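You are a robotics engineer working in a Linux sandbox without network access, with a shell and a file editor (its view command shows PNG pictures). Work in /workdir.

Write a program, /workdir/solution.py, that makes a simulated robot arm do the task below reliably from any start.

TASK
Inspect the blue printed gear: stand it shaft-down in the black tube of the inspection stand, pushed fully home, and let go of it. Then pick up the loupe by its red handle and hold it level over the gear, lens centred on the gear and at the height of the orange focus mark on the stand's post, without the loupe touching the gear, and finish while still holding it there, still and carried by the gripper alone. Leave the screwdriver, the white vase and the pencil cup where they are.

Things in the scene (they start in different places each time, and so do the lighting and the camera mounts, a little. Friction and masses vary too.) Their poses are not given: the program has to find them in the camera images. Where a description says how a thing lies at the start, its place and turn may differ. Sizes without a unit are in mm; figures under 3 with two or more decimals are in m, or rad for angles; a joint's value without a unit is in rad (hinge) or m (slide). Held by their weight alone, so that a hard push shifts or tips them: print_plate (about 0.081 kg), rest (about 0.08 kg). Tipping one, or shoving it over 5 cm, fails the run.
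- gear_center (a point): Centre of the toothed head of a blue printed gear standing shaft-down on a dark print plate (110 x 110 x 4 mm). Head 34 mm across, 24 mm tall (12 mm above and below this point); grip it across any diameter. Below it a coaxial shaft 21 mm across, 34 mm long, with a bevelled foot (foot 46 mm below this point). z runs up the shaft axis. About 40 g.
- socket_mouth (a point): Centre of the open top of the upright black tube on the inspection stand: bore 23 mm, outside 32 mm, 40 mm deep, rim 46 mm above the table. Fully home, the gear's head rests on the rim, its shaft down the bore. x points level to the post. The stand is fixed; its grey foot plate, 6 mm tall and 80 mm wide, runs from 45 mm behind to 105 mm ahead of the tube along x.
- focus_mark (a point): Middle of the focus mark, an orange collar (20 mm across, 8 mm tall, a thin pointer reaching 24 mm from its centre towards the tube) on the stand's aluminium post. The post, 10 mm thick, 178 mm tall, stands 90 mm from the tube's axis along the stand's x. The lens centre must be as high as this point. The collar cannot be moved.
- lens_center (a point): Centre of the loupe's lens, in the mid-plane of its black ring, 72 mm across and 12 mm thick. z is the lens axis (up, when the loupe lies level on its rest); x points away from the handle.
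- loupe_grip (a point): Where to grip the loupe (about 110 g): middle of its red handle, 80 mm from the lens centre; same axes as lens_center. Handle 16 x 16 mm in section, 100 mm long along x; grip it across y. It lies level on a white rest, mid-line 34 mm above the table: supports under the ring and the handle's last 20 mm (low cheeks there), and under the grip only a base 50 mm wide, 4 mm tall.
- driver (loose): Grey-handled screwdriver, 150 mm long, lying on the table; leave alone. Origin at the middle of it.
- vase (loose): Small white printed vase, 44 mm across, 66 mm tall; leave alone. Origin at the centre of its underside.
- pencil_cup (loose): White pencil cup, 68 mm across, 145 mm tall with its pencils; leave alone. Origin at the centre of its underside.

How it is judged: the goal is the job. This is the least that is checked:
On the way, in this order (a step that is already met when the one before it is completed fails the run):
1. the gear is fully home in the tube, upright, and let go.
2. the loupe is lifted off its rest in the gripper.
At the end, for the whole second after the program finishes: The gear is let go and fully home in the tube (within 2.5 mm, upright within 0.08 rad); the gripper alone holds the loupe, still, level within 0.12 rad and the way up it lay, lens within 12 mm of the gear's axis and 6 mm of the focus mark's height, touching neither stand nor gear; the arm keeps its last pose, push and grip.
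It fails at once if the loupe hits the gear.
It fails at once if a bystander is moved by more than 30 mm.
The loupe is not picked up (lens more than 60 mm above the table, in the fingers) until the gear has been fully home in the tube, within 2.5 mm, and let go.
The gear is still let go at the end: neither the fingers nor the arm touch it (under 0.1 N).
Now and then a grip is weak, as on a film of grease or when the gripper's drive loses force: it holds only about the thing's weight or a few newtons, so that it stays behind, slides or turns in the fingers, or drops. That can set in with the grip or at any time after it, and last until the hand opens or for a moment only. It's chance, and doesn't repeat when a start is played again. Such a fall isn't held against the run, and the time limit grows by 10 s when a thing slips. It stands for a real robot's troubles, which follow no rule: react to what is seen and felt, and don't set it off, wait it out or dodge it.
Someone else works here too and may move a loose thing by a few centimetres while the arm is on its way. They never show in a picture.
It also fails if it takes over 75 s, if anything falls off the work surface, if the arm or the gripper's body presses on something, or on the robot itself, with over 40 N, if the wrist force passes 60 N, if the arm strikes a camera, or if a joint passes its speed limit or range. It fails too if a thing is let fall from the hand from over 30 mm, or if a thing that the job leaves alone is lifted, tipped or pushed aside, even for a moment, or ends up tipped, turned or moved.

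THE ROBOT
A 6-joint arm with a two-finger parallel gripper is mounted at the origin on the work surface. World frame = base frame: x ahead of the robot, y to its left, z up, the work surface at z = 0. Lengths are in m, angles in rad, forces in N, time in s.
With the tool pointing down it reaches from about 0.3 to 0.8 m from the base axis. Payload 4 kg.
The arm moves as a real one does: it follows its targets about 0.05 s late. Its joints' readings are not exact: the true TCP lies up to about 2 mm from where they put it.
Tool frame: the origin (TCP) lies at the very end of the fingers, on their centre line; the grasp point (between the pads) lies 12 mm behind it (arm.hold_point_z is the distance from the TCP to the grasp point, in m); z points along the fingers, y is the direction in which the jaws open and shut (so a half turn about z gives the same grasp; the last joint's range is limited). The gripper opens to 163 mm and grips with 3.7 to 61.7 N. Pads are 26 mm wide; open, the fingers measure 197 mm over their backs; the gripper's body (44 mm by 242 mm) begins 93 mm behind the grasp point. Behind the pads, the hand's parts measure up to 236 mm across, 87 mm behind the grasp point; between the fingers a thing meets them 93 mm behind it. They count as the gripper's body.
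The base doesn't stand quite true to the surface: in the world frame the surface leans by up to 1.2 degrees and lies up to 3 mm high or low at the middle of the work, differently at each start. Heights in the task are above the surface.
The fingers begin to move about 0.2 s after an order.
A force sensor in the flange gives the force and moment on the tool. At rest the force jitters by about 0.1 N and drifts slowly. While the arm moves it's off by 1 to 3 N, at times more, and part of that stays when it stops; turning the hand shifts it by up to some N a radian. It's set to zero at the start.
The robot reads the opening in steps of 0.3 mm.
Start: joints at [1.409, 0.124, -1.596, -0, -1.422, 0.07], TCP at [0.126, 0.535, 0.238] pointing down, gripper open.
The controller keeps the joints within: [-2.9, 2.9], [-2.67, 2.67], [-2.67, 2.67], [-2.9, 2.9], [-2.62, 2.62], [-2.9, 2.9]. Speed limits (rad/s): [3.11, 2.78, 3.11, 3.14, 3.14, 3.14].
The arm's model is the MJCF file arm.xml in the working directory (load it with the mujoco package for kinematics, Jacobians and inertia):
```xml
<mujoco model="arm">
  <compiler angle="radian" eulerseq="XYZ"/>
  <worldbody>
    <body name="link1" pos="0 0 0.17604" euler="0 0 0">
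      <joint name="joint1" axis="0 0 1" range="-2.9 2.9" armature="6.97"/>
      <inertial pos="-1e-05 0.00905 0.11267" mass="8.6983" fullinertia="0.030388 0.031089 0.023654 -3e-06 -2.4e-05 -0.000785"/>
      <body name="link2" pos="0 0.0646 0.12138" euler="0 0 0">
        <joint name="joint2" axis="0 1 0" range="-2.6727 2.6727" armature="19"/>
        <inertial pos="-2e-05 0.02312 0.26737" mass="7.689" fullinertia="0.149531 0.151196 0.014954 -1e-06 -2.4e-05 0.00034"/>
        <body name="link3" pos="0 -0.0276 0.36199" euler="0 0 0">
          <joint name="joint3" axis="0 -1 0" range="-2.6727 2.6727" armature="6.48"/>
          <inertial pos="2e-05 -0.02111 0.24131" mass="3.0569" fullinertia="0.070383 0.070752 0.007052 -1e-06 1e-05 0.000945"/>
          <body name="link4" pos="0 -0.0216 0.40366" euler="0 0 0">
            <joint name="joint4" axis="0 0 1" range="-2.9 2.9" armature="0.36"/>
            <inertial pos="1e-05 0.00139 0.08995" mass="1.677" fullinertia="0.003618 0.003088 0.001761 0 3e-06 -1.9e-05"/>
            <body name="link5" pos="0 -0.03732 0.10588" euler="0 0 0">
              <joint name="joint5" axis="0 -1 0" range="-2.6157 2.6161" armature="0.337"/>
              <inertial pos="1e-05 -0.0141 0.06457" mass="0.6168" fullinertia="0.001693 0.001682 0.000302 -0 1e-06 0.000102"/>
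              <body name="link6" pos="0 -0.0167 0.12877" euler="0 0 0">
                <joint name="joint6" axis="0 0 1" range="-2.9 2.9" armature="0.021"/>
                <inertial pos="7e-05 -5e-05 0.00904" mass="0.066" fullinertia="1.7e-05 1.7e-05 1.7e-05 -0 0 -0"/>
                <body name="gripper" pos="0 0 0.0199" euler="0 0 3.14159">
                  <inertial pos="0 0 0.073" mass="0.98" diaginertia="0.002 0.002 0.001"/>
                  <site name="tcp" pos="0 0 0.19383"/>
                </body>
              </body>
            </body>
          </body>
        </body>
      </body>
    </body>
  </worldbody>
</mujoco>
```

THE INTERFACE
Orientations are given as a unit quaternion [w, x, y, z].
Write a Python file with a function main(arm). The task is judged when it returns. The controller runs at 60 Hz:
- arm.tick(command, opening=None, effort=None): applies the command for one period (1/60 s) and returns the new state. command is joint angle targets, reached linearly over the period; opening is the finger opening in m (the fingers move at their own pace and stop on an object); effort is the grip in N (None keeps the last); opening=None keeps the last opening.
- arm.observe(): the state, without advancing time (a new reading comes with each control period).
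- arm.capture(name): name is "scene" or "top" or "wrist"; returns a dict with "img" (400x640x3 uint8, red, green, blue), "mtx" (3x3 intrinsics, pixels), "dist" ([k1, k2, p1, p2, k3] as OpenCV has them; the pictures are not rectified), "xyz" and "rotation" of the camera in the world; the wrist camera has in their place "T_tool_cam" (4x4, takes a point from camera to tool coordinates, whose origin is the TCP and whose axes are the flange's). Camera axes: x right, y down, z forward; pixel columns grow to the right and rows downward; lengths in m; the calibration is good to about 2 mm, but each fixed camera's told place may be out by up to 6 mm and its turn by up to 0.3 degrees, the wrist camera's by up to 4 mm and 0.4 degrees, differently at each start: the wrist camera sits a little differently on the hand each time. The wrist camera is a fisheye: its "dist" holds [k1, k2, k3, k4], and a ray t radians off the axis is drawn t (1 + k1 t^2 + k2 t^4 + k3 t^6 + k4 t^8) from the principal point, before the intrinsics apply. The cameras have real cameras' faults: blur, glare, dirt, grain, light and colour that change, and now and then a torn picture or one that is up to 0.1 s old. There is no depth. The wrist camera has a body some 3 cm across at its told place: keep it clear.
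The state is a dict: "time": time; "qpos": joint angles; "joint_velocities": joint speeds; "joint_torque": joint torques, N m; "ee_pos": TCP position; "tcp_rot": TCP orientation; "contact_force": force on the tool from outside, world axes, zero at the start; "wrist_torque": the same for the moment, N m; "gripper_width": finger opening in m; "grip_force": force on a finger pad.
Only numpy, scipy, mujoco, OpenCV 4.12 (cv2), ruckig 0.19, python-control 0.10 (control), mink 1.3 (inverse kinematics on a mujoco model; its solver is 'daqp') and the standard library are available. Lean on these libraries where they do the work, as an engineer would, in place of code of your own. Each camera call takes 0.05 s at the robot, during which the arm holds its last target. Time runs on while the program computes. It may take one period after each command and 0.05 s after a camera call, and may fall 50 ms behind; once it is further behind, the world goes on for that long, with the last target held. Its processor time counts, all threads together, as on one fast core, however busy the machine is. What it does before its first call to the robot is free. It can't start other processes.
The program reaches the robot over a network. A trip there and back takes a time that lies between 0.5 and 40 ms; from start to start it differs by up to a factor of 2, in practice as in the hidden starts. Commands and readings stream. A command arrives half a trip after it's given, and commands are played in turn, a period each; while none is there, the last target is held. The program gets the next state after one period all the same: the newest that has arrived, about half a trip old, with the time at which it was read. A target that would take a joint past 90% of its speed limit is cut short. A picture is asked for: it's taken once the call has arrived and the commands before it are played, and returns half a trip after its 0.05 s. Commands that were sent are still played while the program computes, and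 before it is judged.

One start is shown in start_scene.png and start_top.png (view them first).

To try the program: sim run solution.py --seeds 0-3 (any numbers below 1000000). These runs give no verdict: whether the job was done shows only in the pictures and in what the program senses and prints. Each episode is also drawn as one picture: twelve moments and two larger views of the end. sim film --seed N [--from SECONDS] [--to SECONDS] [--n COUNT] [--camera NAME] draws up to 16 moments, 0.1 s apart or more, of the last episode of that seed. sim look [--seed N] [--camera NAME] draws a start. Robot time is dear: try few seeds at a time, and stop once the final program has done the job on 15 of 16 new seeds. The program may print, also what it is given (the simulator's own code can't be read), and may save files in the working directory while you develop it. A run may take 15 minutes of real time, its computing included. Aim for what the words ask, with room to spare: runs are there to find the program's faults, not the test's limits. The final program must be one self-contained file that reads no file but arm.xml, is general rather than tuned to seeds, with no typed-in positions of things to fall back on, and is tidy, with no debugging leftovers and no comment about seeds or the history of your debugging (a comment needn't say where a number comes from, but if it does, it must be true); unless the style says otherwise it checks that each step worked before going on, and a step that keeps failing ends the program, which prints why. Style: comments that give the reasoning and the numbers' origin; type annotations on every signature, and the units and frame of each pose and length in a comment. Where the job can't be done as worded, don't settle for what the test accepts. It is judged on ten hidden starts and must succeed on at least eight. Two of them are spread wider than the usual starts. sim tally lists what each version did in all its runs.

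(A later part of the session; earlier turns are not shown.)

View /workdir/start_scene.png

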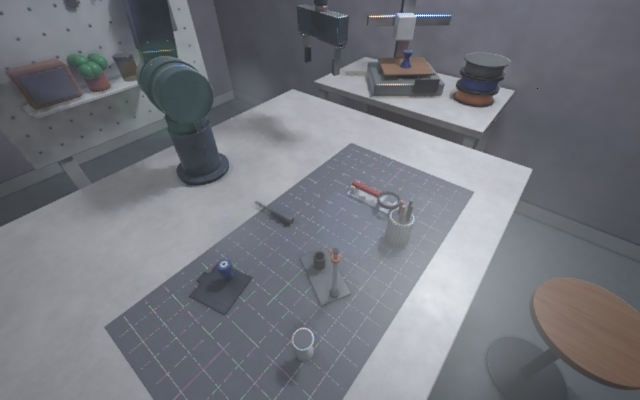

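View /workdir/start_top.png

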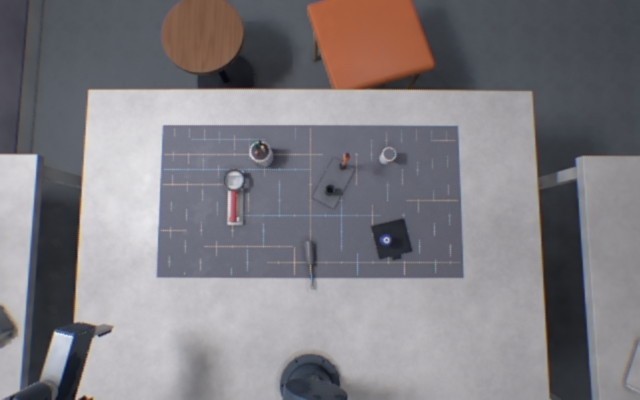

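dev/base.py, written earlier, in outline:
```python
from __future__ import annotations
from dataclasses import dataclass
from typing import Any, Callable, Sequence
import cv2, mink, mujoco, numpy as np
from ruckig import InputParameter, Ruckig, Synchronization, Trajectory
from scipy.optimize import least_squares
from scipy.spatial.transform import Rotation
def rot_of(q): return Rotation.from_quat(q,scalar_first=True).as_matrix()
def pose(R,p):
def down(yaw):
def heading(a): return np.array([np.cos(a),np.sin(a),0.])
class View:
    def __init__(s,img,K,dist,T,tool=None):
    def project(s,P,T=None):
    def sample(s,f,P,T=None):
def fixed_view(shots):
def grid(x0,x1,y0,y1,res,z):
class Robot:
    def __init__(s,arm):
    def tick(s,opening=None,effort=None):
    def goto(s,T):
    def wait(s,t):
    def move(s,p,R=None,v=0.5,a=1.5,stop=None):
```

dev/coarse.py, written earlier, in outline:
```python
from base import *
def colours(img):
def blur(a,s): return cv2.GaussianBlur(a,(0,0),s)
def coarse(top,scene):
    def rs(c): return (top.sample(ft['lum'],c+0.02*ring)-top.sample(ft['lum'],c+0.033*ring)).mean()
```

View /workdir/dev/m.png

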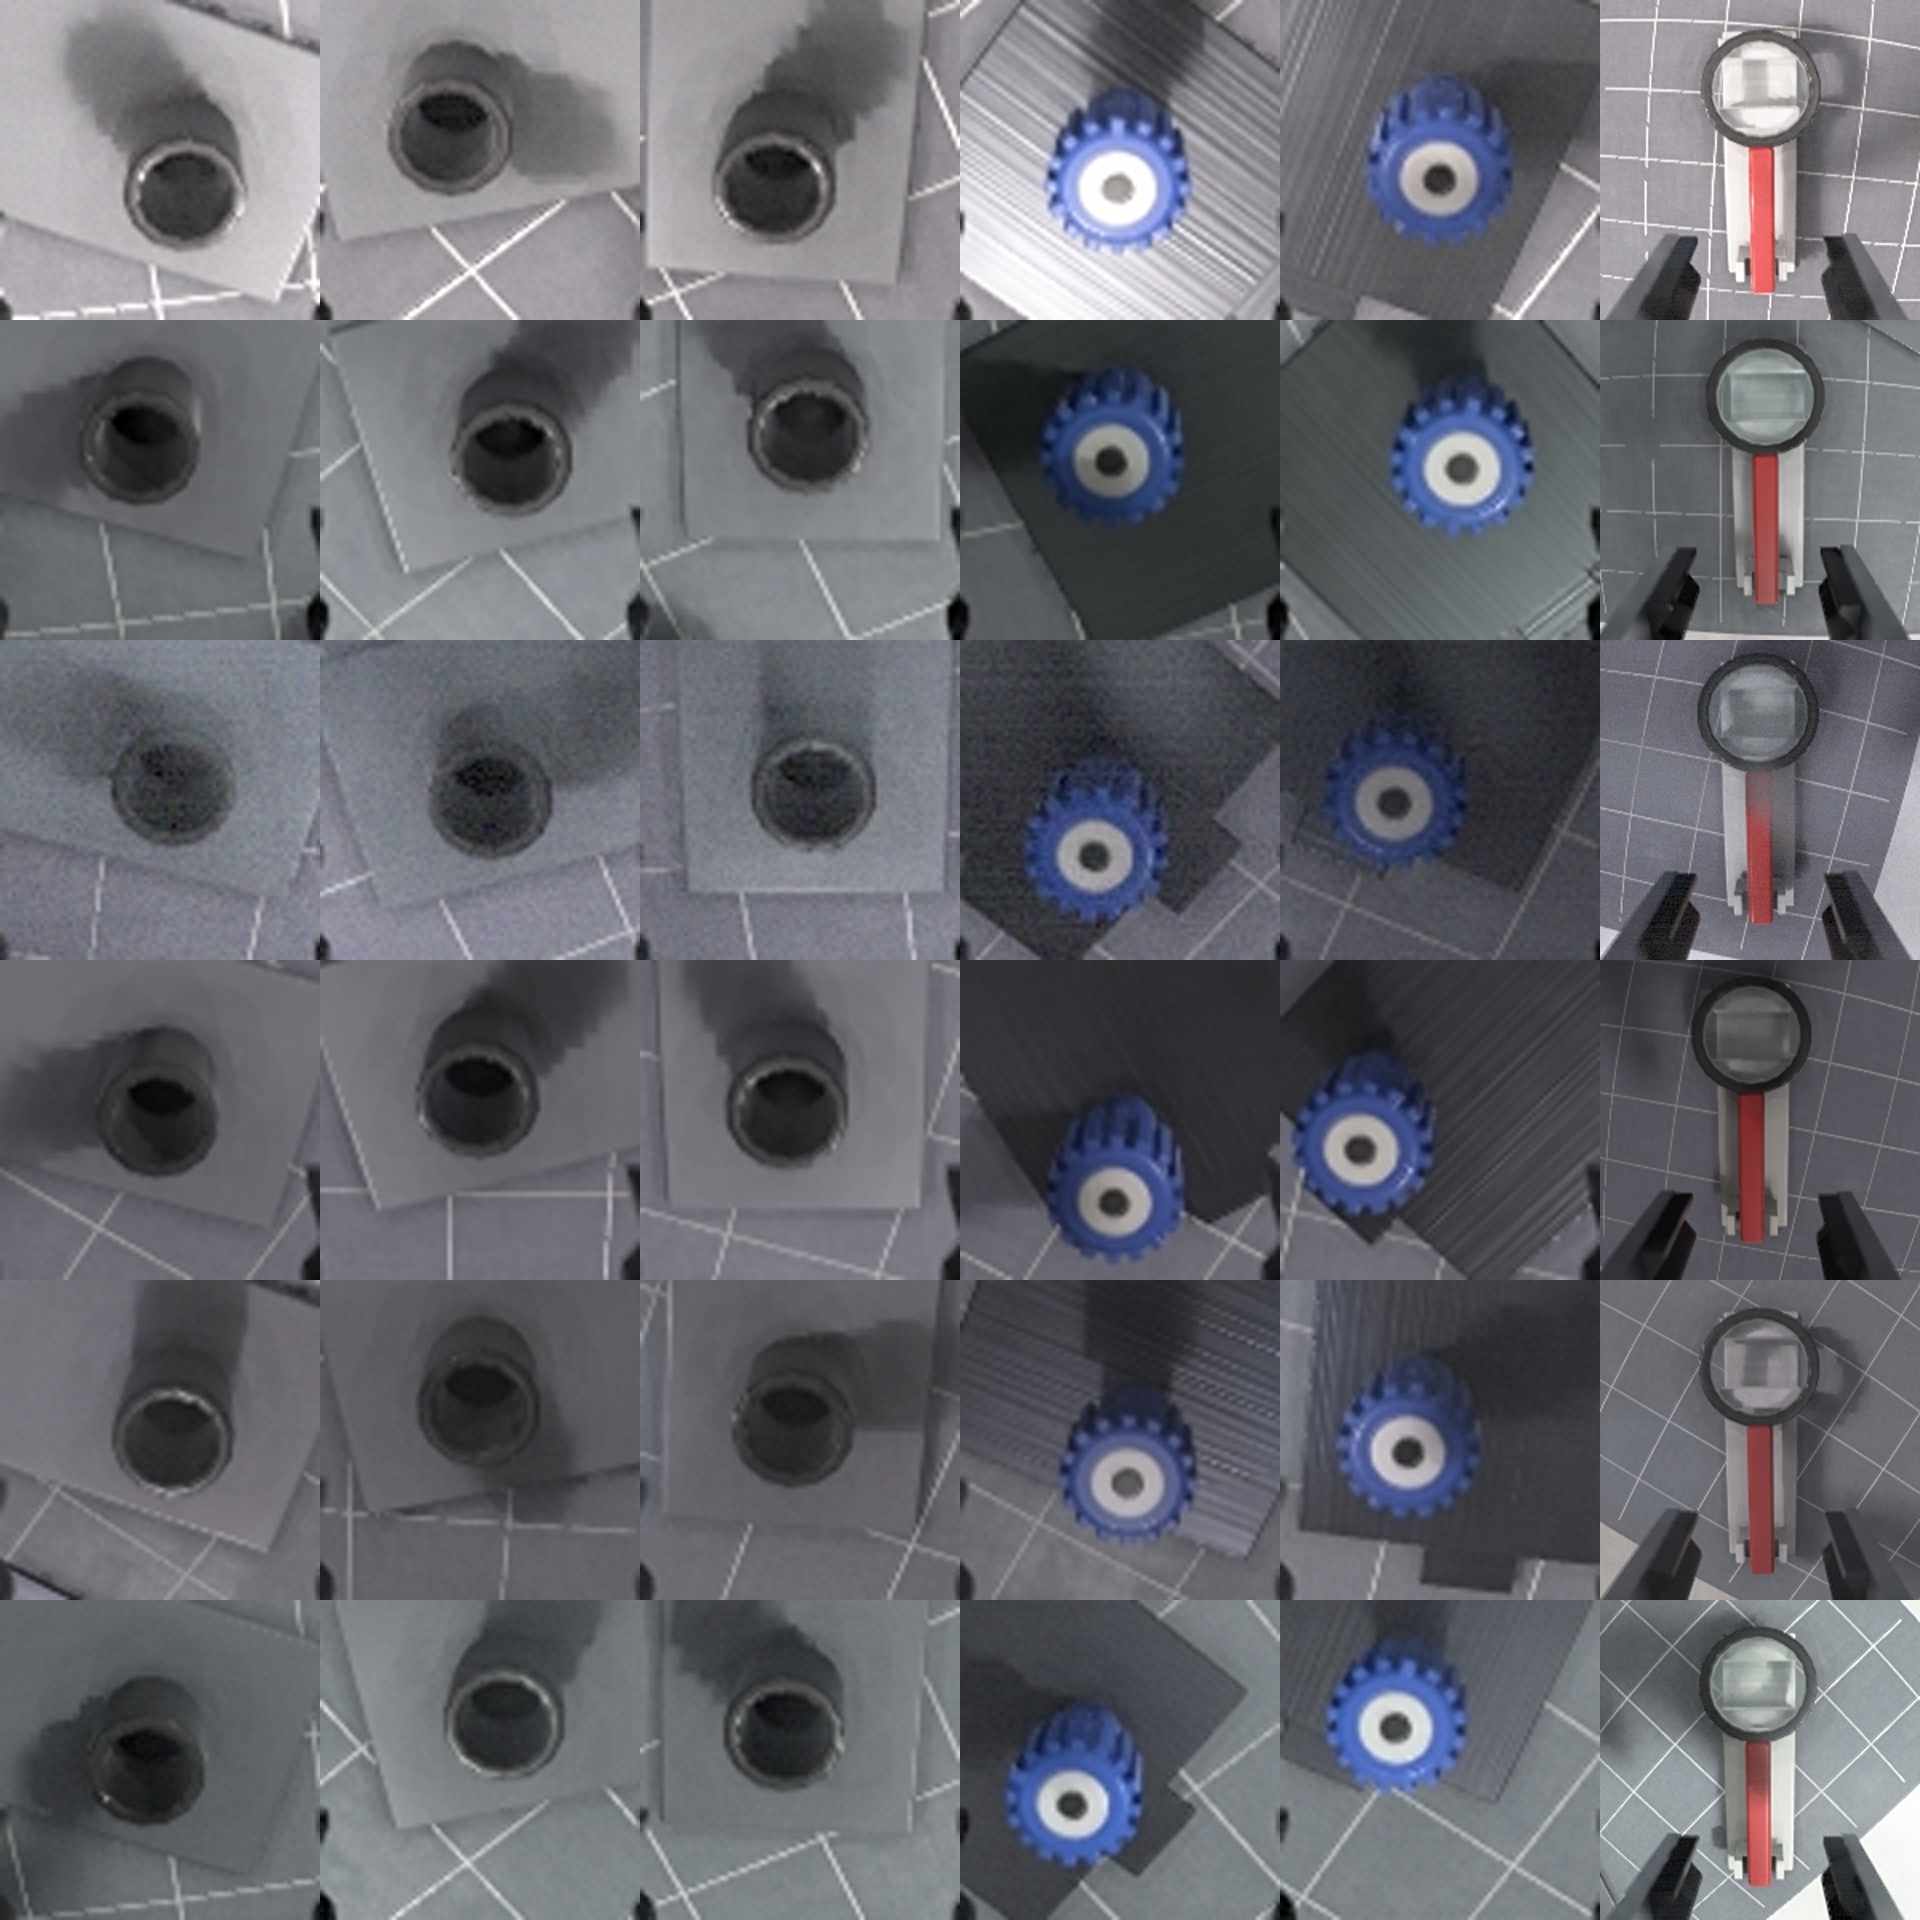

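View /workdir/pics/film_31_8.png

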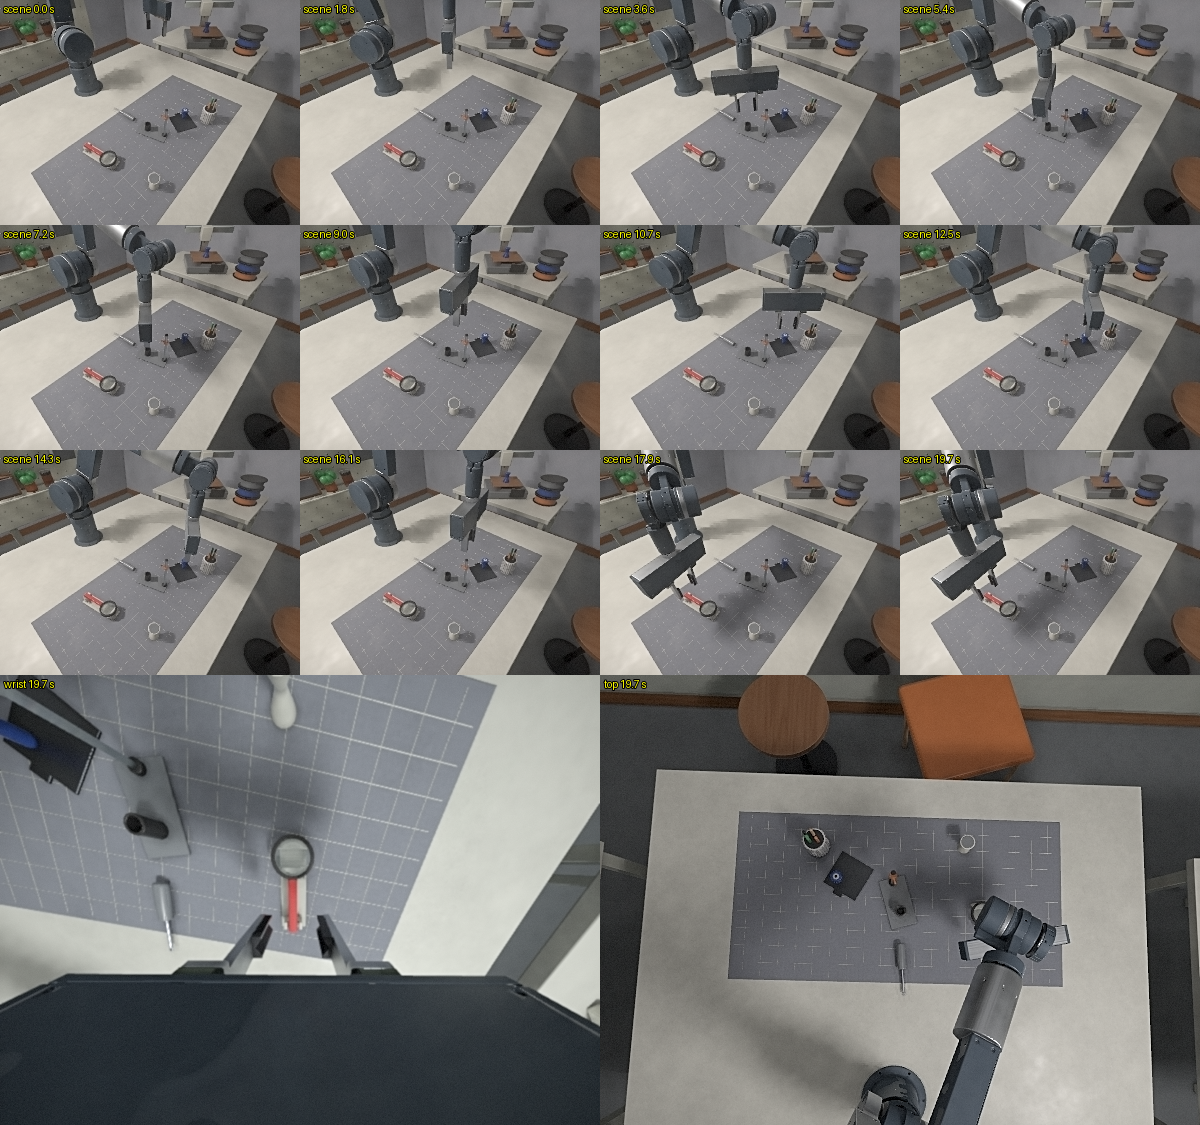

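```bash
cd /workdir/dev; cat > cal.py <<'E'
from base import *
from coarse import colours,blur
import pickle,time,glob
np.set_printoptions(precision=2,suppress=True,linewidth=200)
def wview(c): return View(c['img'],c['mtx'],c['dist'],c['tool']@c['T_tool_cam'],c['tool'])
def patch(c,half,res,n=(0,0,1)):
    a=np.arange(-round(half/res),round(half/res)+1)*res
    X,Y=np.meshgrid(a,a,indexing='ij'); return c+np.stack([X,Y,-(n[0]*X+n[1]*Y)/n[2]],-1)
def peak(s):
    i,j=np.unravel_index(s[1:-1,1:-1].argmax(),(s.shape[0]-2,s.shape[1]-2)); i+=1;j+=1
    f=lambda a,b,c: np.clip(0.5*(a-c)/min(a-2*b+c,-1e-9),-1,1)
    return np.array([i+f(*s[i-1:i+2,j]),j+f(*s[i,j-1:j+2])]),s[i,j]
def rings(v,f,c,search,spec,res=0.0005,sat=0.04):
    R=max(r for r,_ in spec)+0.002
    g=patch(c,search+R,res); im=blur(v.sample(f,g),1.0)
    gx,gy=np.gradient(im); m=np.hypot(gx,gy)+sat; G=np.dstack([gx/m,gy/m]).astype(np.float32)
    t=patch(np.zeros(3),R,res)[...,:2]; r=np.linalg.norm(t,axis=-1)+1e-9; u=t/r[...,None]
    w=sum(s*np.exp(-.5*((r-a)/0.0005)**2) for a,s in spec)
    s=cv2.matchTemplate(G,(u*w[...,None]/np.abs(w).sum()).astype(np.float32),cv2.TM_CCORR)
    p,val=peak(s); d=(p-(np.array(s.shape)-1)/2)*res
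    return c+[d[0],d[1],0],val
def camray(v,P):
    c=(P-v.T[:3,3])@v.T[:3,:3]; return c/np.linalg.norm(c,axis=-1,keepdims=True)
def visible(v,P):
    uv=v.project(P); u,w=uv[...,0],uv[...,1]
    return (u>15)&(u<625)&(w>15)&(w<np.where(np.abs(u-312)<130,212,268))
def tracks(vs,c,res=0.0015):
    g=patch(c,0.24,res); ims=[]
    for v in vs:
        l=np.log(v.img.mean(-1)+10); l=v.sample(l,g); ims.append(np.clip(blur(l,1.0)-blur(l,3),-.02,.15))
    out=[]
    mask=visible(vs[0],g).astype(np.uint8); mask[:20]=mask[-20:]=0; mask[:,:20]=mask[:,-20:]=0
    for x,y in cv2.goodFeaturesToTrack(ims[0],90,0.03,15,mask=mask,blockSize=7)[:,0].astype(int):
        t=ims[0][y-9:y+10,x-9:x+10]; obs=[(0,camray(vs[0],g[y,x]))]
        for k in range(1,len(vs)):
            if not visible(vs[k],g[y,x]): continue
            p,val=peak(cv2.matchTemplate(ims[k][y-19:y+20,x-19:x+20],t,cv2.TM_CCOEFF_NORMED))
            if val>0.75: obs.append((k,camray(vs[k],g[y,x]+np.r_[(p-10)*res,0])))
        if len(obs)>=2: out.append((0,obs))
    return out
def solve(tr,tools,E0):
    k=np.array([o[0] for _,obs in tr for o in obs]); rays=np.array([o[1] for _,obs in tr for o in obs])
    idx=np.array([i for i,(_,obs) in enumerate(tr) for o in obs]); h=np.array([tr[i][0] for i in idx]); n=np.bincount(idx)
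    tools=np.array(tools); sig=np.where(h>0,0.0002,0.0005)
    def hits(x):
        E=E0@pose(Rotation.from_rotvec(x[3:6]).as_matrix(),x[:3]); C=(tools@E)[k]
        d=np.einsum('nij,nj->ni',C[:,:3,:3],rays); o=C[:,:3,3]; N=np.array([-x[7],-x[8],1])
        t=(x[6]+h-(o-[.55,0,0])@N)/(d@N); return o+d*t[:,None]
    prior=np.array([.003]*3+[.005]*3+[.003,.015,.015])
    def dev(x):
        P=hits(x)[:,:2]; M=np.stack([np.bincount(idx,P[:,a])/n for a in (0,1)],1); return P-M[idx]
    res=lambda x: np.r_[(dev(x)/sig[:,None]).ravel(),x/prior]
    r=least_squares(res,np.zeros(9),x_scale=prior,loss='soft_l1',max_nfev=15); r=least_squares(res,r.x,x_scale=prior,loss='cauchy',max_nfev=15)
    e=np.linalg.norm(dev(r.x),axis=1)
    return r.x,e,h
if __name__=='__main__':
  prof=[]
  for f in sorted(glob.glob('w/*.pkl')):
    d=pickle.load(open(f,'rb')); S=d['shots']; vs=[wview(c) for c in S]; o=d['o']; E0=S[0]['T_tool_cam']
    _,_,col,tube=max(o['cands'],key=lambda c:c[0]*c[1]); t0=time.time()
    g=o['gear']*[1,1,0]; lum=[np.log(v.img.mean(-1)+10) for v in vs]
    hub=[rings(vs[k],lum[k],g+[0,0,.062],.025,[(.0093,-1),(.0036,1)]) for k in range(4,8)]
    tg=tracks(vs[4:8],g); ts=tracks(vs[:4],tube)
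    th=[(0.062,[(k,camray(vs[4+k],hub[k][0])) for k in range(4)])]
    print(f,len(tg),len(ts),[round(float(h[1]),2) for h in hub],time.time()-t0)
    for name,tr,tl in (('gear',tg+th,vs[4:8]),('gearn',tg,vs[4:8]),('stand',ts,vs[:4])):
        t0=time.time();x,e,h=solve(tr,[v.tool for v in tl],E0); print('  ',name,x*1000,'med',round(np.median(e)*1000,2),len(e),e[h>0]*1000,round(time.time()-t0,2))
    E=E0@pose(Rotation.from_rotvec(x[3:6]).as_matrix(),x[:3])
    for v in vs: v.T=v.tool@E
    z=lambda p: x[6]+(p[0]-.55)*x[7]+p[1]*x[8]
    T=[rings(vs[k],lum[k],tube+[0,0,.046+z(tube)],.025,[(.0118,1),(.0148,-.7),(.0165,.5)]) for k in range(4)]
    print('   tube',*[(t[0][:2]*1000,round(float(t[1]),2)) for t in T])
    c=np.median([t[0] for t in T[1:]],0)
    prof.append(np.hstack([cv2.normalize(vs[k].sample(lum[k],patch(c,.025,.00016)),None,0,255,cv2.NORM_MINMAX) for k in range(4)]+[cv2.normalize(sum(vs[k].sample(lum[k],patch(c,.025,.00016)) for k in range(1,4)),None,0,255,cv2.NORM_MINMAX)]))
    r=np.linalg.norm(patch(np.zeros(3),.025,.00016),axis=-1); b=(r/.0005+.5).astype(int).ravel()
    m=sum(vs[k].sample(lum[k],patch(c,.025,.00016)) for k in range(1,4))/3; p=np.bincount(b,m.ravel())/np.bincount(b); print('   prof9..',p[18:38]-p[18])
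    H=rings(vs[7],lum[7],g+[0,0,.062+z(g)],.025,[(.0093,-1),(.0036,1)])[0]; m=vs[7].sample(lum[7],patch(H,.025,.00016));p=np.bincount(b,m.ravel())/np.bincount(b); print('   hub',p[:26]-p[0])
  cv2.imwrite('m.png',np.vstack(prof))
E
python cal.py
```

View /workdir/dev/m.png

```text
w/s000.pkl 61 65 [0.73, 0.62, 0.74, 0.76] 0.23278379440307617
   gear [-1.7  -4.84 -0.19 -2.85  3.78  1.34 -0.65 -6.72 10.88] med 0.18 184 [0.13 0.26 0.08 0.07] 0.01
   gearn [-1.6  -4.88 -0.04 -2.95  3.55  1.29 -0.43 -8.26 10.47] med 0.18 180 [] 0.01
   stand [-2.55 -1.74  1.11  5.61  6.58  0.18  2.64 -5.58 13.89] med 0.24 183 [] 0.01
   tube (array([558.26,  49.22]), 0.35) (array([557.39,  48.02]), 0.43) (array([558.2 ,  49.29]), 0.32) (array([558.82,  48.95]), 0.46)
   prof9.. [ 0.   -0.01 -0.01  0.03  0.14  0.3   0.47  0.61  0.7   0.74  0.73  0.71  0.7   0.72  0.77  0.81  0.84  0.86  0.87  0.88]
   hub [ 0.    0.    0.01  0.   -0.02  0.03  0.25  0.55  0.84  1.02  1.09  1.11  1.12  1.13  1.14  1.15  1.12  1.02  0.86  0.7   0.62  0.6   0.61  0.63  0.64  0.64]
w/s004.pkl 51 58 [0.72, 0.75, 0.74, 0.73] 0.22621798515319824
   gear [ -0.82   0.18   0.43   2.99   2.63   0.53   0.27 -15.58   1.24] med 0.23 152 [0.28 0.35 0.14 0.11] 0.01
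   gearn [ -1.04   0.16   0.45   2.88   3.14   0.65   0.3  -16.41   0.82] med 0.22 148 [] 0.01
   stand [ -0.81   1.14   0.37   5.32   2.51   0.15   0.35 -21.66   0.63] med 0.23 166 [] 0.01
   tube (array([603.62,  78.59]), 0.34) (array([602.47,  78.16]), 0.25) (array([603.53,  79.83]), 0.4) (array([603.96,  78.22]), 0.4)
   prof9.. [0.   0.03 0.07 0.14 0.25 0.39 0.53 0.65 0.73 0.76 0.76 0.76 0.77 0.8  0.84 0.87 0.9  0.91 0.92 0.93]
   hub [ 0.   -0.01 -0.02 -0.03 -0.05 -0.02  0.1   0.34  0.6   0.78  0.87  0.88  0.89  0.89  0.89  0.89  0.87  0.79  0.63  0.48  0.39  0.36  0.38  0.39  0.4   0.39]
w/s006.pkl 50 67 [0.69, 0.76, 0.73, 0.74] 0.2011265754699707
   gear [ -0.83  -1.18   1.5    3.14  -0.72   0.6    1.97 -20.82   4.23] med 0.16 150 [0.12 0.07 0.14 0.09] 0.01
   gearn [ -0.75  -1.21   1.61   2.95  -0.91   0.56   2.23 -21.79   4.36] med 0.17 146 [] 0.01
   stand [ -2.94  -1.56   2.22   1.99   5.54   0.57   2.09 -18.36   6.86] med 0.38 183 [] 0.01
   tube (array([456.9 , -72.71]), 0.06) (array([456.05, -78.35]), 0.25) (array([456.11, -76.62]), 0.28) (array([457.42, -77.05]), 0.34)
   prof9.. [0.   0.01 0.03 0.08 0.15 0.23 0.3  0.37 0.43 0.47 0.5  0.53 0.56 0.59 0.62 0.66 0.69 0.72 0.73 0.74]
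   hub [ 0.    0.01  0.03  0.01 -0.    0.03  0.15  0.35  0.57  0.76  0.84  0.86  0.86  0.86  0.87  0.87  0.84  0.76  0.61  0.46  0.37  0.35  0.35  0.38  0.39  0.36]
w/s008.pkl 57 64 [0.74, 0.76, 0.75, 0.76] 0.16211676597595215
   gear [  2.71  -1.14  -0.57   3.13  -6.67  -0.83  -0.28 -11.91  -0.04] med 0.22 161 [0.08 0.14 0.16 0.12] 0.01
   gearn [  2.83  -1.27  -0.28   2.78  -6.94  -0.94   0.   -13.76   0.23] med 0.21 157 [] 0.01
   stand [  0.45  -1.3    0.52   2.65   0.21  -1.77   0.17 -12.23  -3.56] med 0.28 185 [] 0.01
   tube (array([533.41,  -4.57]), 0.3) (array([532.99,  -5.83]), 0.23) (array([532.41,  -3.66]), 0.37) (array([534.  ,  -4.42]), 0.4)
   prof9.. [0.   0.01 0.03 0.07 0.15 0.27 0.41 0.53 0.62 0.67 0.68 0.7  0.73 0.77 0.8  0.83 0.86 0.88 0.89 0.9 ]
   hub [ 0.   -0.01 -0.02 -0.04 -0.06 -0.01  0.17  0.44  0.72  0.92  1.    1.02  1.03  1.03  1.03  1.03  1.01  0.92  0.75  0.58  0.46  0.41  0.42  0.44  0.45  0.45]
w/s009.pkl 64 61 [0.74, 0.66, 0.75, 0.76] 0.15969109535217285
   gear [ -1.16  -1.28   0.08  -3.93  -2.37  -0.61   0.23 -17.07  -6.42] med 0.15 179 [0.12 0.13 0.22 0.06] 0.01
   gearn [ -1.08  -1.43   0.48  -4.24  -2.56  -0.56   0.65 -19.96  -6.89] med 0.16 175 [] 0.01
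   stand [ -2.83  -1.33   0.58  -3.14   2.34   0.3    0.55 -24.08  -9.8 ] med 0.26 165 [] 0.01
   tube (array([612.28,   4.07]), 0.23) (array([612.94,   2.96]), 0.42) (array([611.48,   3.17]), 0.29) (array([612.79,   4.48]), 0.27)
   prof9.. [0.   0.   0.01 0.03 0.07 0.15 0.25 0.35 0.4  0.42 0.41 0.39 0.4  0.45 0.51 0.56 0.6  0.61 0.62 0.63]
   hub [ 0.   -0.   -0.01 -0.03 -0.03  0.03  0.24  0.53  0.81  1.02  1.1   1.12  1.12  1.12  1.12  1.12  1.1   1.    0.83  0.67  0.56  0.51  0.51  0.53  0.54  0.54]
w/s011.pkl 45 68 [0.71, 0.72, 0.67, 0.7] 0.1550290584564209
   gear [ 0.2  -2.4  -3.11  3.51 -7.88 -0.56 -1.42  1.05 -9.66] med 0.14 137 [0.09 0.14 0.05 0.12] 0.01
   gearn [  0.22  -2.62  -2.38   3.15  -7.97  -0.56  -1.38  -1.06 -10.13] med 0.14 133 [] 0.01
   stand [-1.44 -2.04 -3.21  4.11 -3.21 -4.03 -1.25 -1.55 -2.33] med 0.28 189 [] 0.01
   tube (array([ 422.07, -111.15]), 0.34) (array([ 421.08, -111.7 ]), 0.23) (array([ 421.86, -110.05]), 0.47) (array([ 422.57, -111.46]), 0.43)
   prof9.. [0.   0.01 0.04 0.09 0.18 0.29 0.43 0.55 0.63 0.66 0.66 0.64 0.64 0.67 0.69 0.72 0.74 0.76 0.77 0.78]
   hub [ 0.    0.   -0.   -0.01 -0.03  0.01  0.17  0.44  0.73  0.92  0.99  1.    1.01  1.01  1.01  1.01  0.97  0.87  0.71  0.57  0.5   0.48  0.5   0.51  0.51  0.5 ]
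[ WARN:0@2.387] global loadsave.cpp:1063 imwrite_ Unsupported depth image for selected encoder is fallbacked to CV_8U.
```

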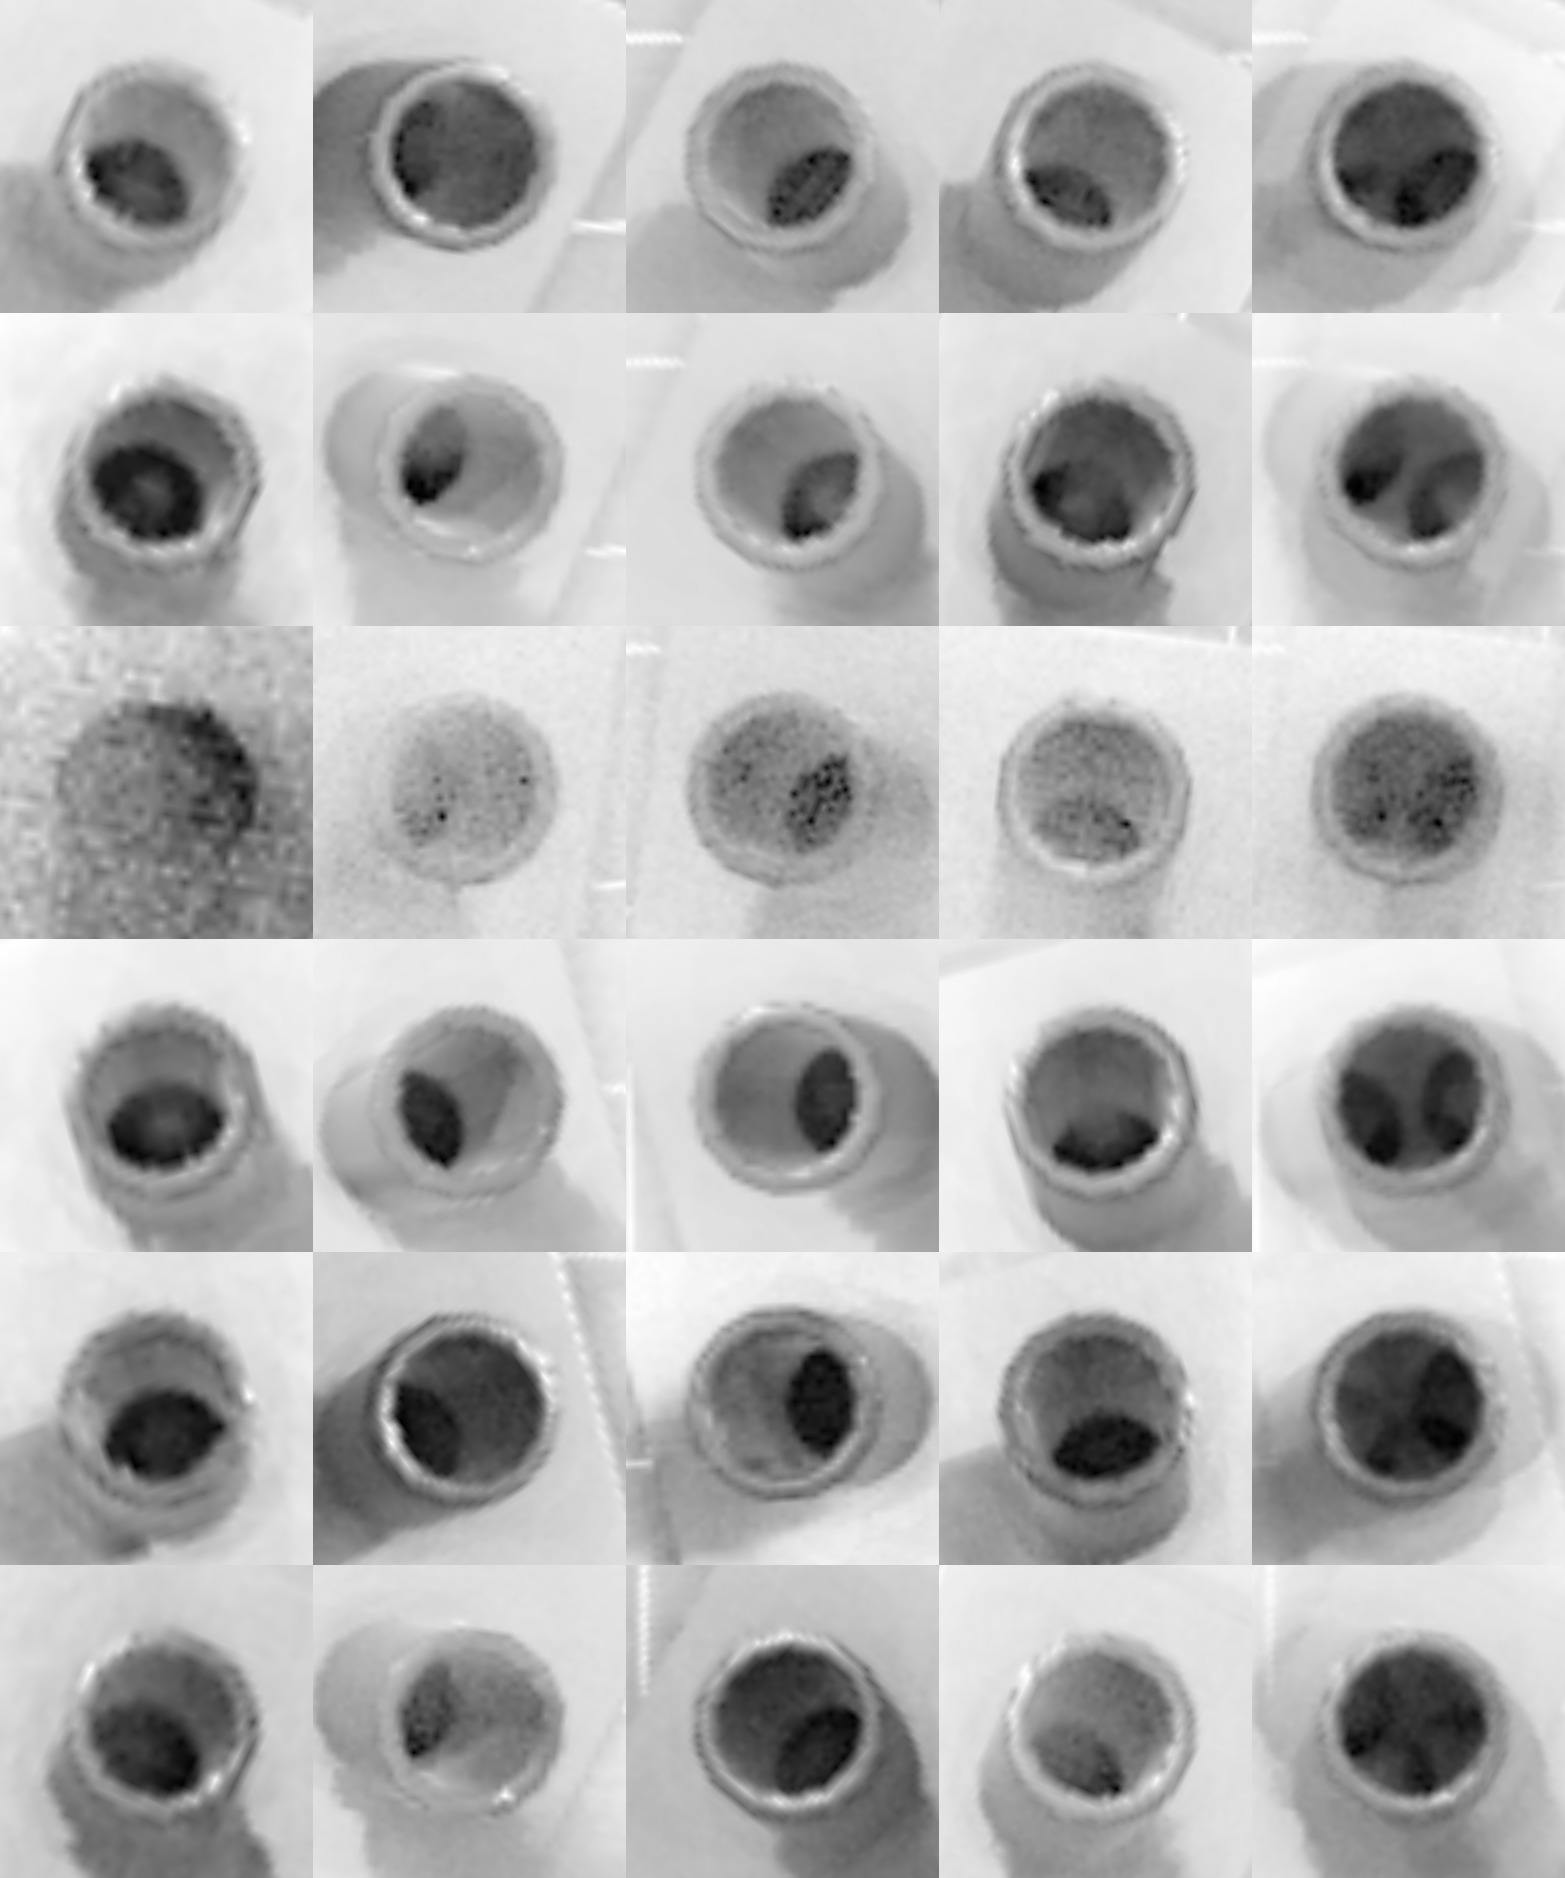

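```bash
cd /workdir/dev; cat > cal2.py <<'E'
from cal import *
for f in sorted(glob.glob('w/*.pkl')):
    d=pickle.load(open(f,'rb')); S=d['shots']; vs=[wview(c) for c in S]; o=d['o']; E0=S[0]['T_tool_cam']
    _,_,col,tube=max(o['cands'],key=lambda c:c[0]*c[1]); g=o['gear']*[1,1,0]
    def hit(k,r):
        dd=vs[k].T[:3,:3]@r; p=vs[k].T[:3,3]; return p-dd*p[2]/dd[2]
    ok=lambda p: np.linalg.norm(p-g)>0.11 and np.linalg.norm((p-(tube+col)/2)[:2])>0.12 
    tg=[(h,[(k+4,r) for k,r in obs]) for h,obs in tracks(vs[4:8],g)]; ts=tracks(vs[:4],tube)
    tg=[t for t in tg if ok(hit(*t[1][0]))]; ts=[t for t in ts if ok(hit(*t[1][0]))]
    print(f)
    for name,tr in (('g',tg),('s',ts),('all',tg+ts)):
        x,e,h=solve(tr,[v.tool for v in vs],E0); print('  ',name,x*1000,'med',round(np.median(e)*1000,2),len(e))
    E=E0@pose(Rotation.from_rotvec(x[3:6]).as_matrix(),x[:3]); N=np.array([-x[7],-x[8],1]); acc={}
    for h,obs in tg+ts:
        P=[]
        for k,r in obs:
            C=vs[k].tool@E; dd=C[:3,:3]@r; p=C[:3,3]; P.append(p+dd*(x[6]-(p-[.55,0,0])@N)/(dd@N))
        for (k,_),p in zip(obs[1:],P[1:]): acc.setdefault(k,[]).append(p-P[0])
    print('   ',*[(k,np.median(v,0)[:2]*1000) for k,v in sorted(acc.items())])
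    print('    cmd-meas',*[(c['cmd']-c['tool'])[:3,3]*1000 for c in S[:8]])
L=d['log']
import itertools
for T,s in L[135:175:2]: print(round(s['time'],3),T[:3,3]*1000,(s['ee_pos']-T[:3,3])*1000,s['contact_force'],s['gripper_width'])
E
python cal2.py | sed 's/array//g'
```

```text
w/s000.pkl
   g [-1.59 -4.9  -0.34 -3.    3.52  1.08 -0.53 -8.53 11.  ] med 0.17 122
   s [-2.55 -1.71  1.27  5.76  6.41  0.54  2.13 -4.07 12.47] med 0.26 124
   all [-2.19 -3.58  2.56  2.06  5.38 -0.36 -0.34 -5.28  7.49] med 0.34 246
    (1, ([ 0.01, -0.66])) (2, ([ 0.43, -0.53])) (3, ([ 0.5 , -0.46])) (5, ([-0.93, -0.25])) (6, ([-0.4 , -0.54])) (7, ([-0.6 , -0.15]))
    cmd-meas [-0.49  0.13 -2.5 ] [ 0.6   0.05 -0.48] [0.6  0.06 0.45] [ 0.11 -0.01  0.15] [0.7  0.21 1.27] [-0.45 -0.34 -1.4 ] [-0.13 -0.11 -0.22] [0.09 0.06 0.16]
w/s004.pkl
   g [ -0.87   0.13   0.38   2.91   2.62   0.68   0.24 -15.92   1.19] med 0.22 99
   s [ -0.74   1.14   0.29   5.25   2.15   0.35   0.19 -20.9   -0.91] med 0.23 107
   all [ -0.89   0.79   0.15   4.37   2.64   0.14  -0.12 -18.92  -2.26] med 0.26 206
    (1, ([-0.19, -0.25])) (2, ([ 0.1 , -0.56])) (3, ([ 0.13, -0.39])) (5, ([-0.51, -0.11])) (6, ([-0.24, -0.64])) (7, ([-0.21, -0.15]))
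    cmd-meas [ 0.03  0.31 -2.02] [-0.06 -0.02 -1.03] [-0.07 -0.03 -0.15] [ 0.   -0.02  0.07] [ 0.44  0.02 -0.49] [-0.46  0.2  -1.44] [-0.1   0.03 -0.17] [ 0.13 -0.08  0.23]
w/s006.pkl
   g [ -0.84  -1.38   1.46   2.2   -0.59   0.18   2.26 -20.16   4.02] med 0.16 92
   s [ -2.93  -1.55   1.81   1.84   5.3    0.58   2.11 -17.74   6.72] med 0.39 132
   all [ -2.15  -1.58   1.89   1.84   3.08   0.44   1.72 -19.04   3.91] med 0.35 224
    (1, ([-0.65, -0.55])) (2, ([ 0.03, -0.57])) (3, ([ 0.02, -0.4 ])) (5, ([-0.1 ,  0.22])) (6, ([-0.21,  0.32])) (7, ([-0.07,  0.48]))
    cmd-meas [ 0.45 -0.06 -1.4 ] [-0.97  0.01 -1.46] [-0.23 -0.05 -0.19] [ 0.06 -0.07  0.16] [ 0.82 -1.02 -1.94] [1.02 0.36 0.12] [ 0.    0.14 -0.03] [0.01 0.15 0.16]
w/s008.pkl
   g [  2.78  -1.26  -0.67   2.17  -6.56  -1.15  -0.36 -10.06   1.59] med 0.17 89
   s [  0.57  -0.91   0.18   3.11  -0.51  -0.86   0.31 -12.63  -8.39] med 0.21 82
   all [  1.37  -1.05   0.35   2.81  -2.73  -1.6    0.29 -10.14  -3.18] med 0.29 171
    (1, ([-0.06, -0.49])) (2, ([ 0.28, -0.57])) (3, ([ 0.23, -0.43])) (5, ([-0.17,  0.44])) (6, ([-0.38, -0.05])) (7, ([-0.04,  0.48]))
    cmd-meas [-0.48  0.08 -2.55] [ 0.43 -0.01 -0.46] [ 0.66 -0.    0.44] [ 0.07 -0.04  0.15] [ 0.07 -0.99 -2.01] [ 0.66  0.1  -0.31] [0.55 0.32 0.5 ] [0.08 0.17 0.18]
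w/s009.pkl
   g [ -1.03  -1.35   0.23  -4.46  -2.63  -0.4    0.4  -17.65  -5.28] med 0.13 100
   s [ -2.58  -1.19   0.25  -3.57   1.13   0.27   0.33 -18.45 -11.45] med 0.18 68
   all [ -1.7   -1.42   1.01  -4.49  -0.95  -0.62   0.79 -19.49  -7.59] med 0.2 168
    (1, ([-0.12, -0.27])) (2, ([ 0.32, -0.9 ])) (3, ([ 0.26, -0.39])) (5, ([-0.09,  0.16])) (6, ([-0.12,  0.01])) (7, ([-0.04,  0.19]))
    cmd-meas [-0.03  0.41 -2.33] [ 0.36  0.03 -0.72] [0.35 0.03 0.23] [0.4  0.03 0.44] [ 0.59 -0.16  1.12] [-0.38 -0.13 -1.09] [-0.24 -0.09 -0.26] [0.09 0.01 0.19]
w/s011.pkl
   g [  0.16  -2.58  -2.54   3.18  -7.83  -0.72  -1.4    0.75 -10.32] med 0.13 95
   s [-1.1  -2.08 -3.61  3.96 -4.33 -2.78 -1.28 -2.52 -3.25] med 0.32 116
   all [-0.58 -1.99 -4.45  3.77 -5.68 -2.96 -1.2   1.46 -6.87] med 0.23 211
    (1, ([-0.66, -0.42])) (2, ([ 0.07, -0.64])) (3, ([ 0.03, -0.31])) (5, ([-0.18,  0.13])) (6, ([-0.22, -0.06])) (7, ([0.01, 0.16]))
    cmd-meas [-0.59  0.02 -2.63] [ 0.29 -0.16 -0.34] [ 0.47 -0.19  0.43] [ 0.01 -0.1   0.12] [ 0.46 -0.76 -1.92] [ 0.42  0.18 -0.45] [0.23 0.34 0.27] [0.21 0.33 0.41]
3.017 [ 415.   -115.    228.54] [0.41 0.03 3.78] [-1.4   2.75 -0.02] 0.05994
3.05 [ 415. -115.  227.] [0.46 0.02 5.19] [-1.62  2.64  0.44] 0.05994
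3.083 [ 415.   -115.    224.85] [ 0.63 -0.01  7.04] [-1.49  2.21  0.86] 0.05994
3.117 [ 415.   -115.    222.08] [ 0.9  -0.06  9.16] [-2.2   2.01  0.64] 0.05994
3.15 [ 415.   -115.    218.69] [ 1.19 -0.11 11.33] [-1.65  3.05  1.25] 0.05994
3.183 [ 415.   -115.    214.69] [ 1.43 -0.16 13.42] [-2.32  2.27  0.89] 0.05994
3.217 [ 415.   -115.    210.08] [ 1.61 -0.19 15.38] [-1.72  1.59  0.99] 0.05994
3.25 [ 415.   -115.    204.96] [ 1.71 -0.2  17.09] [-0.83  2.06  0.82] 0.05994
3.283 [ 415.   -115.    199.53] [ 1.77 -0.21 18.39] [-1.25  2.74  0.48] 0.05994
3.317 [ 415. -115.  194.] [ 1.77 -0.22 19.14] [-0.85  2.58  1.32] 0.05994
3.35 [ 415.   -115.    188.46] [ 1.71 -0.21 19.34] [-2.11  2.94  0.99] 0.05994
3.383 [ 415.   -115.    182.92] [ 1.57 -0.17 19.15] [-1.75  3.79 -0.23] 0.05994
3.417 [ 415.   -115.    177.38] [ 1.33 -0.14 18.77] [-0.    3.58  0.72] 0.05994
3.45 [ 415.   -115.    171.85] [ 1.08 -0.09 18.37] [0.18 2.62 1.63] 0.05994
3.483 [ 415.   -115.    166.31] [ 0.89 -0.06 18.04] [-0.18  3.74  1.82] 0.05994
3.517 [ 415.   -115.    160.77] [ 0.79 -0.04 17.84] [-0.79  2.57  2.83] 0.05994
3.55 [ 415.   -115.    155.23] [ 0.77 -0.03 17.75] [-2.02  3.14  2.77] 0.05994
3.583 [ 415.   -115.    149.69] [ 0.81 -0.04 17.73] [-0.99  2.71  1.71] 0.05994
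3.617 [ 415.   -115.    144.15] [ 0.88 -0.05 17.76] [0.31 2.46 1.76] 0.05994
3.65 [ 415.   -115.    138.64] [ 0.96 -0.07 17.8 ] [-0.8   4.93  1.63] 0.05994
```

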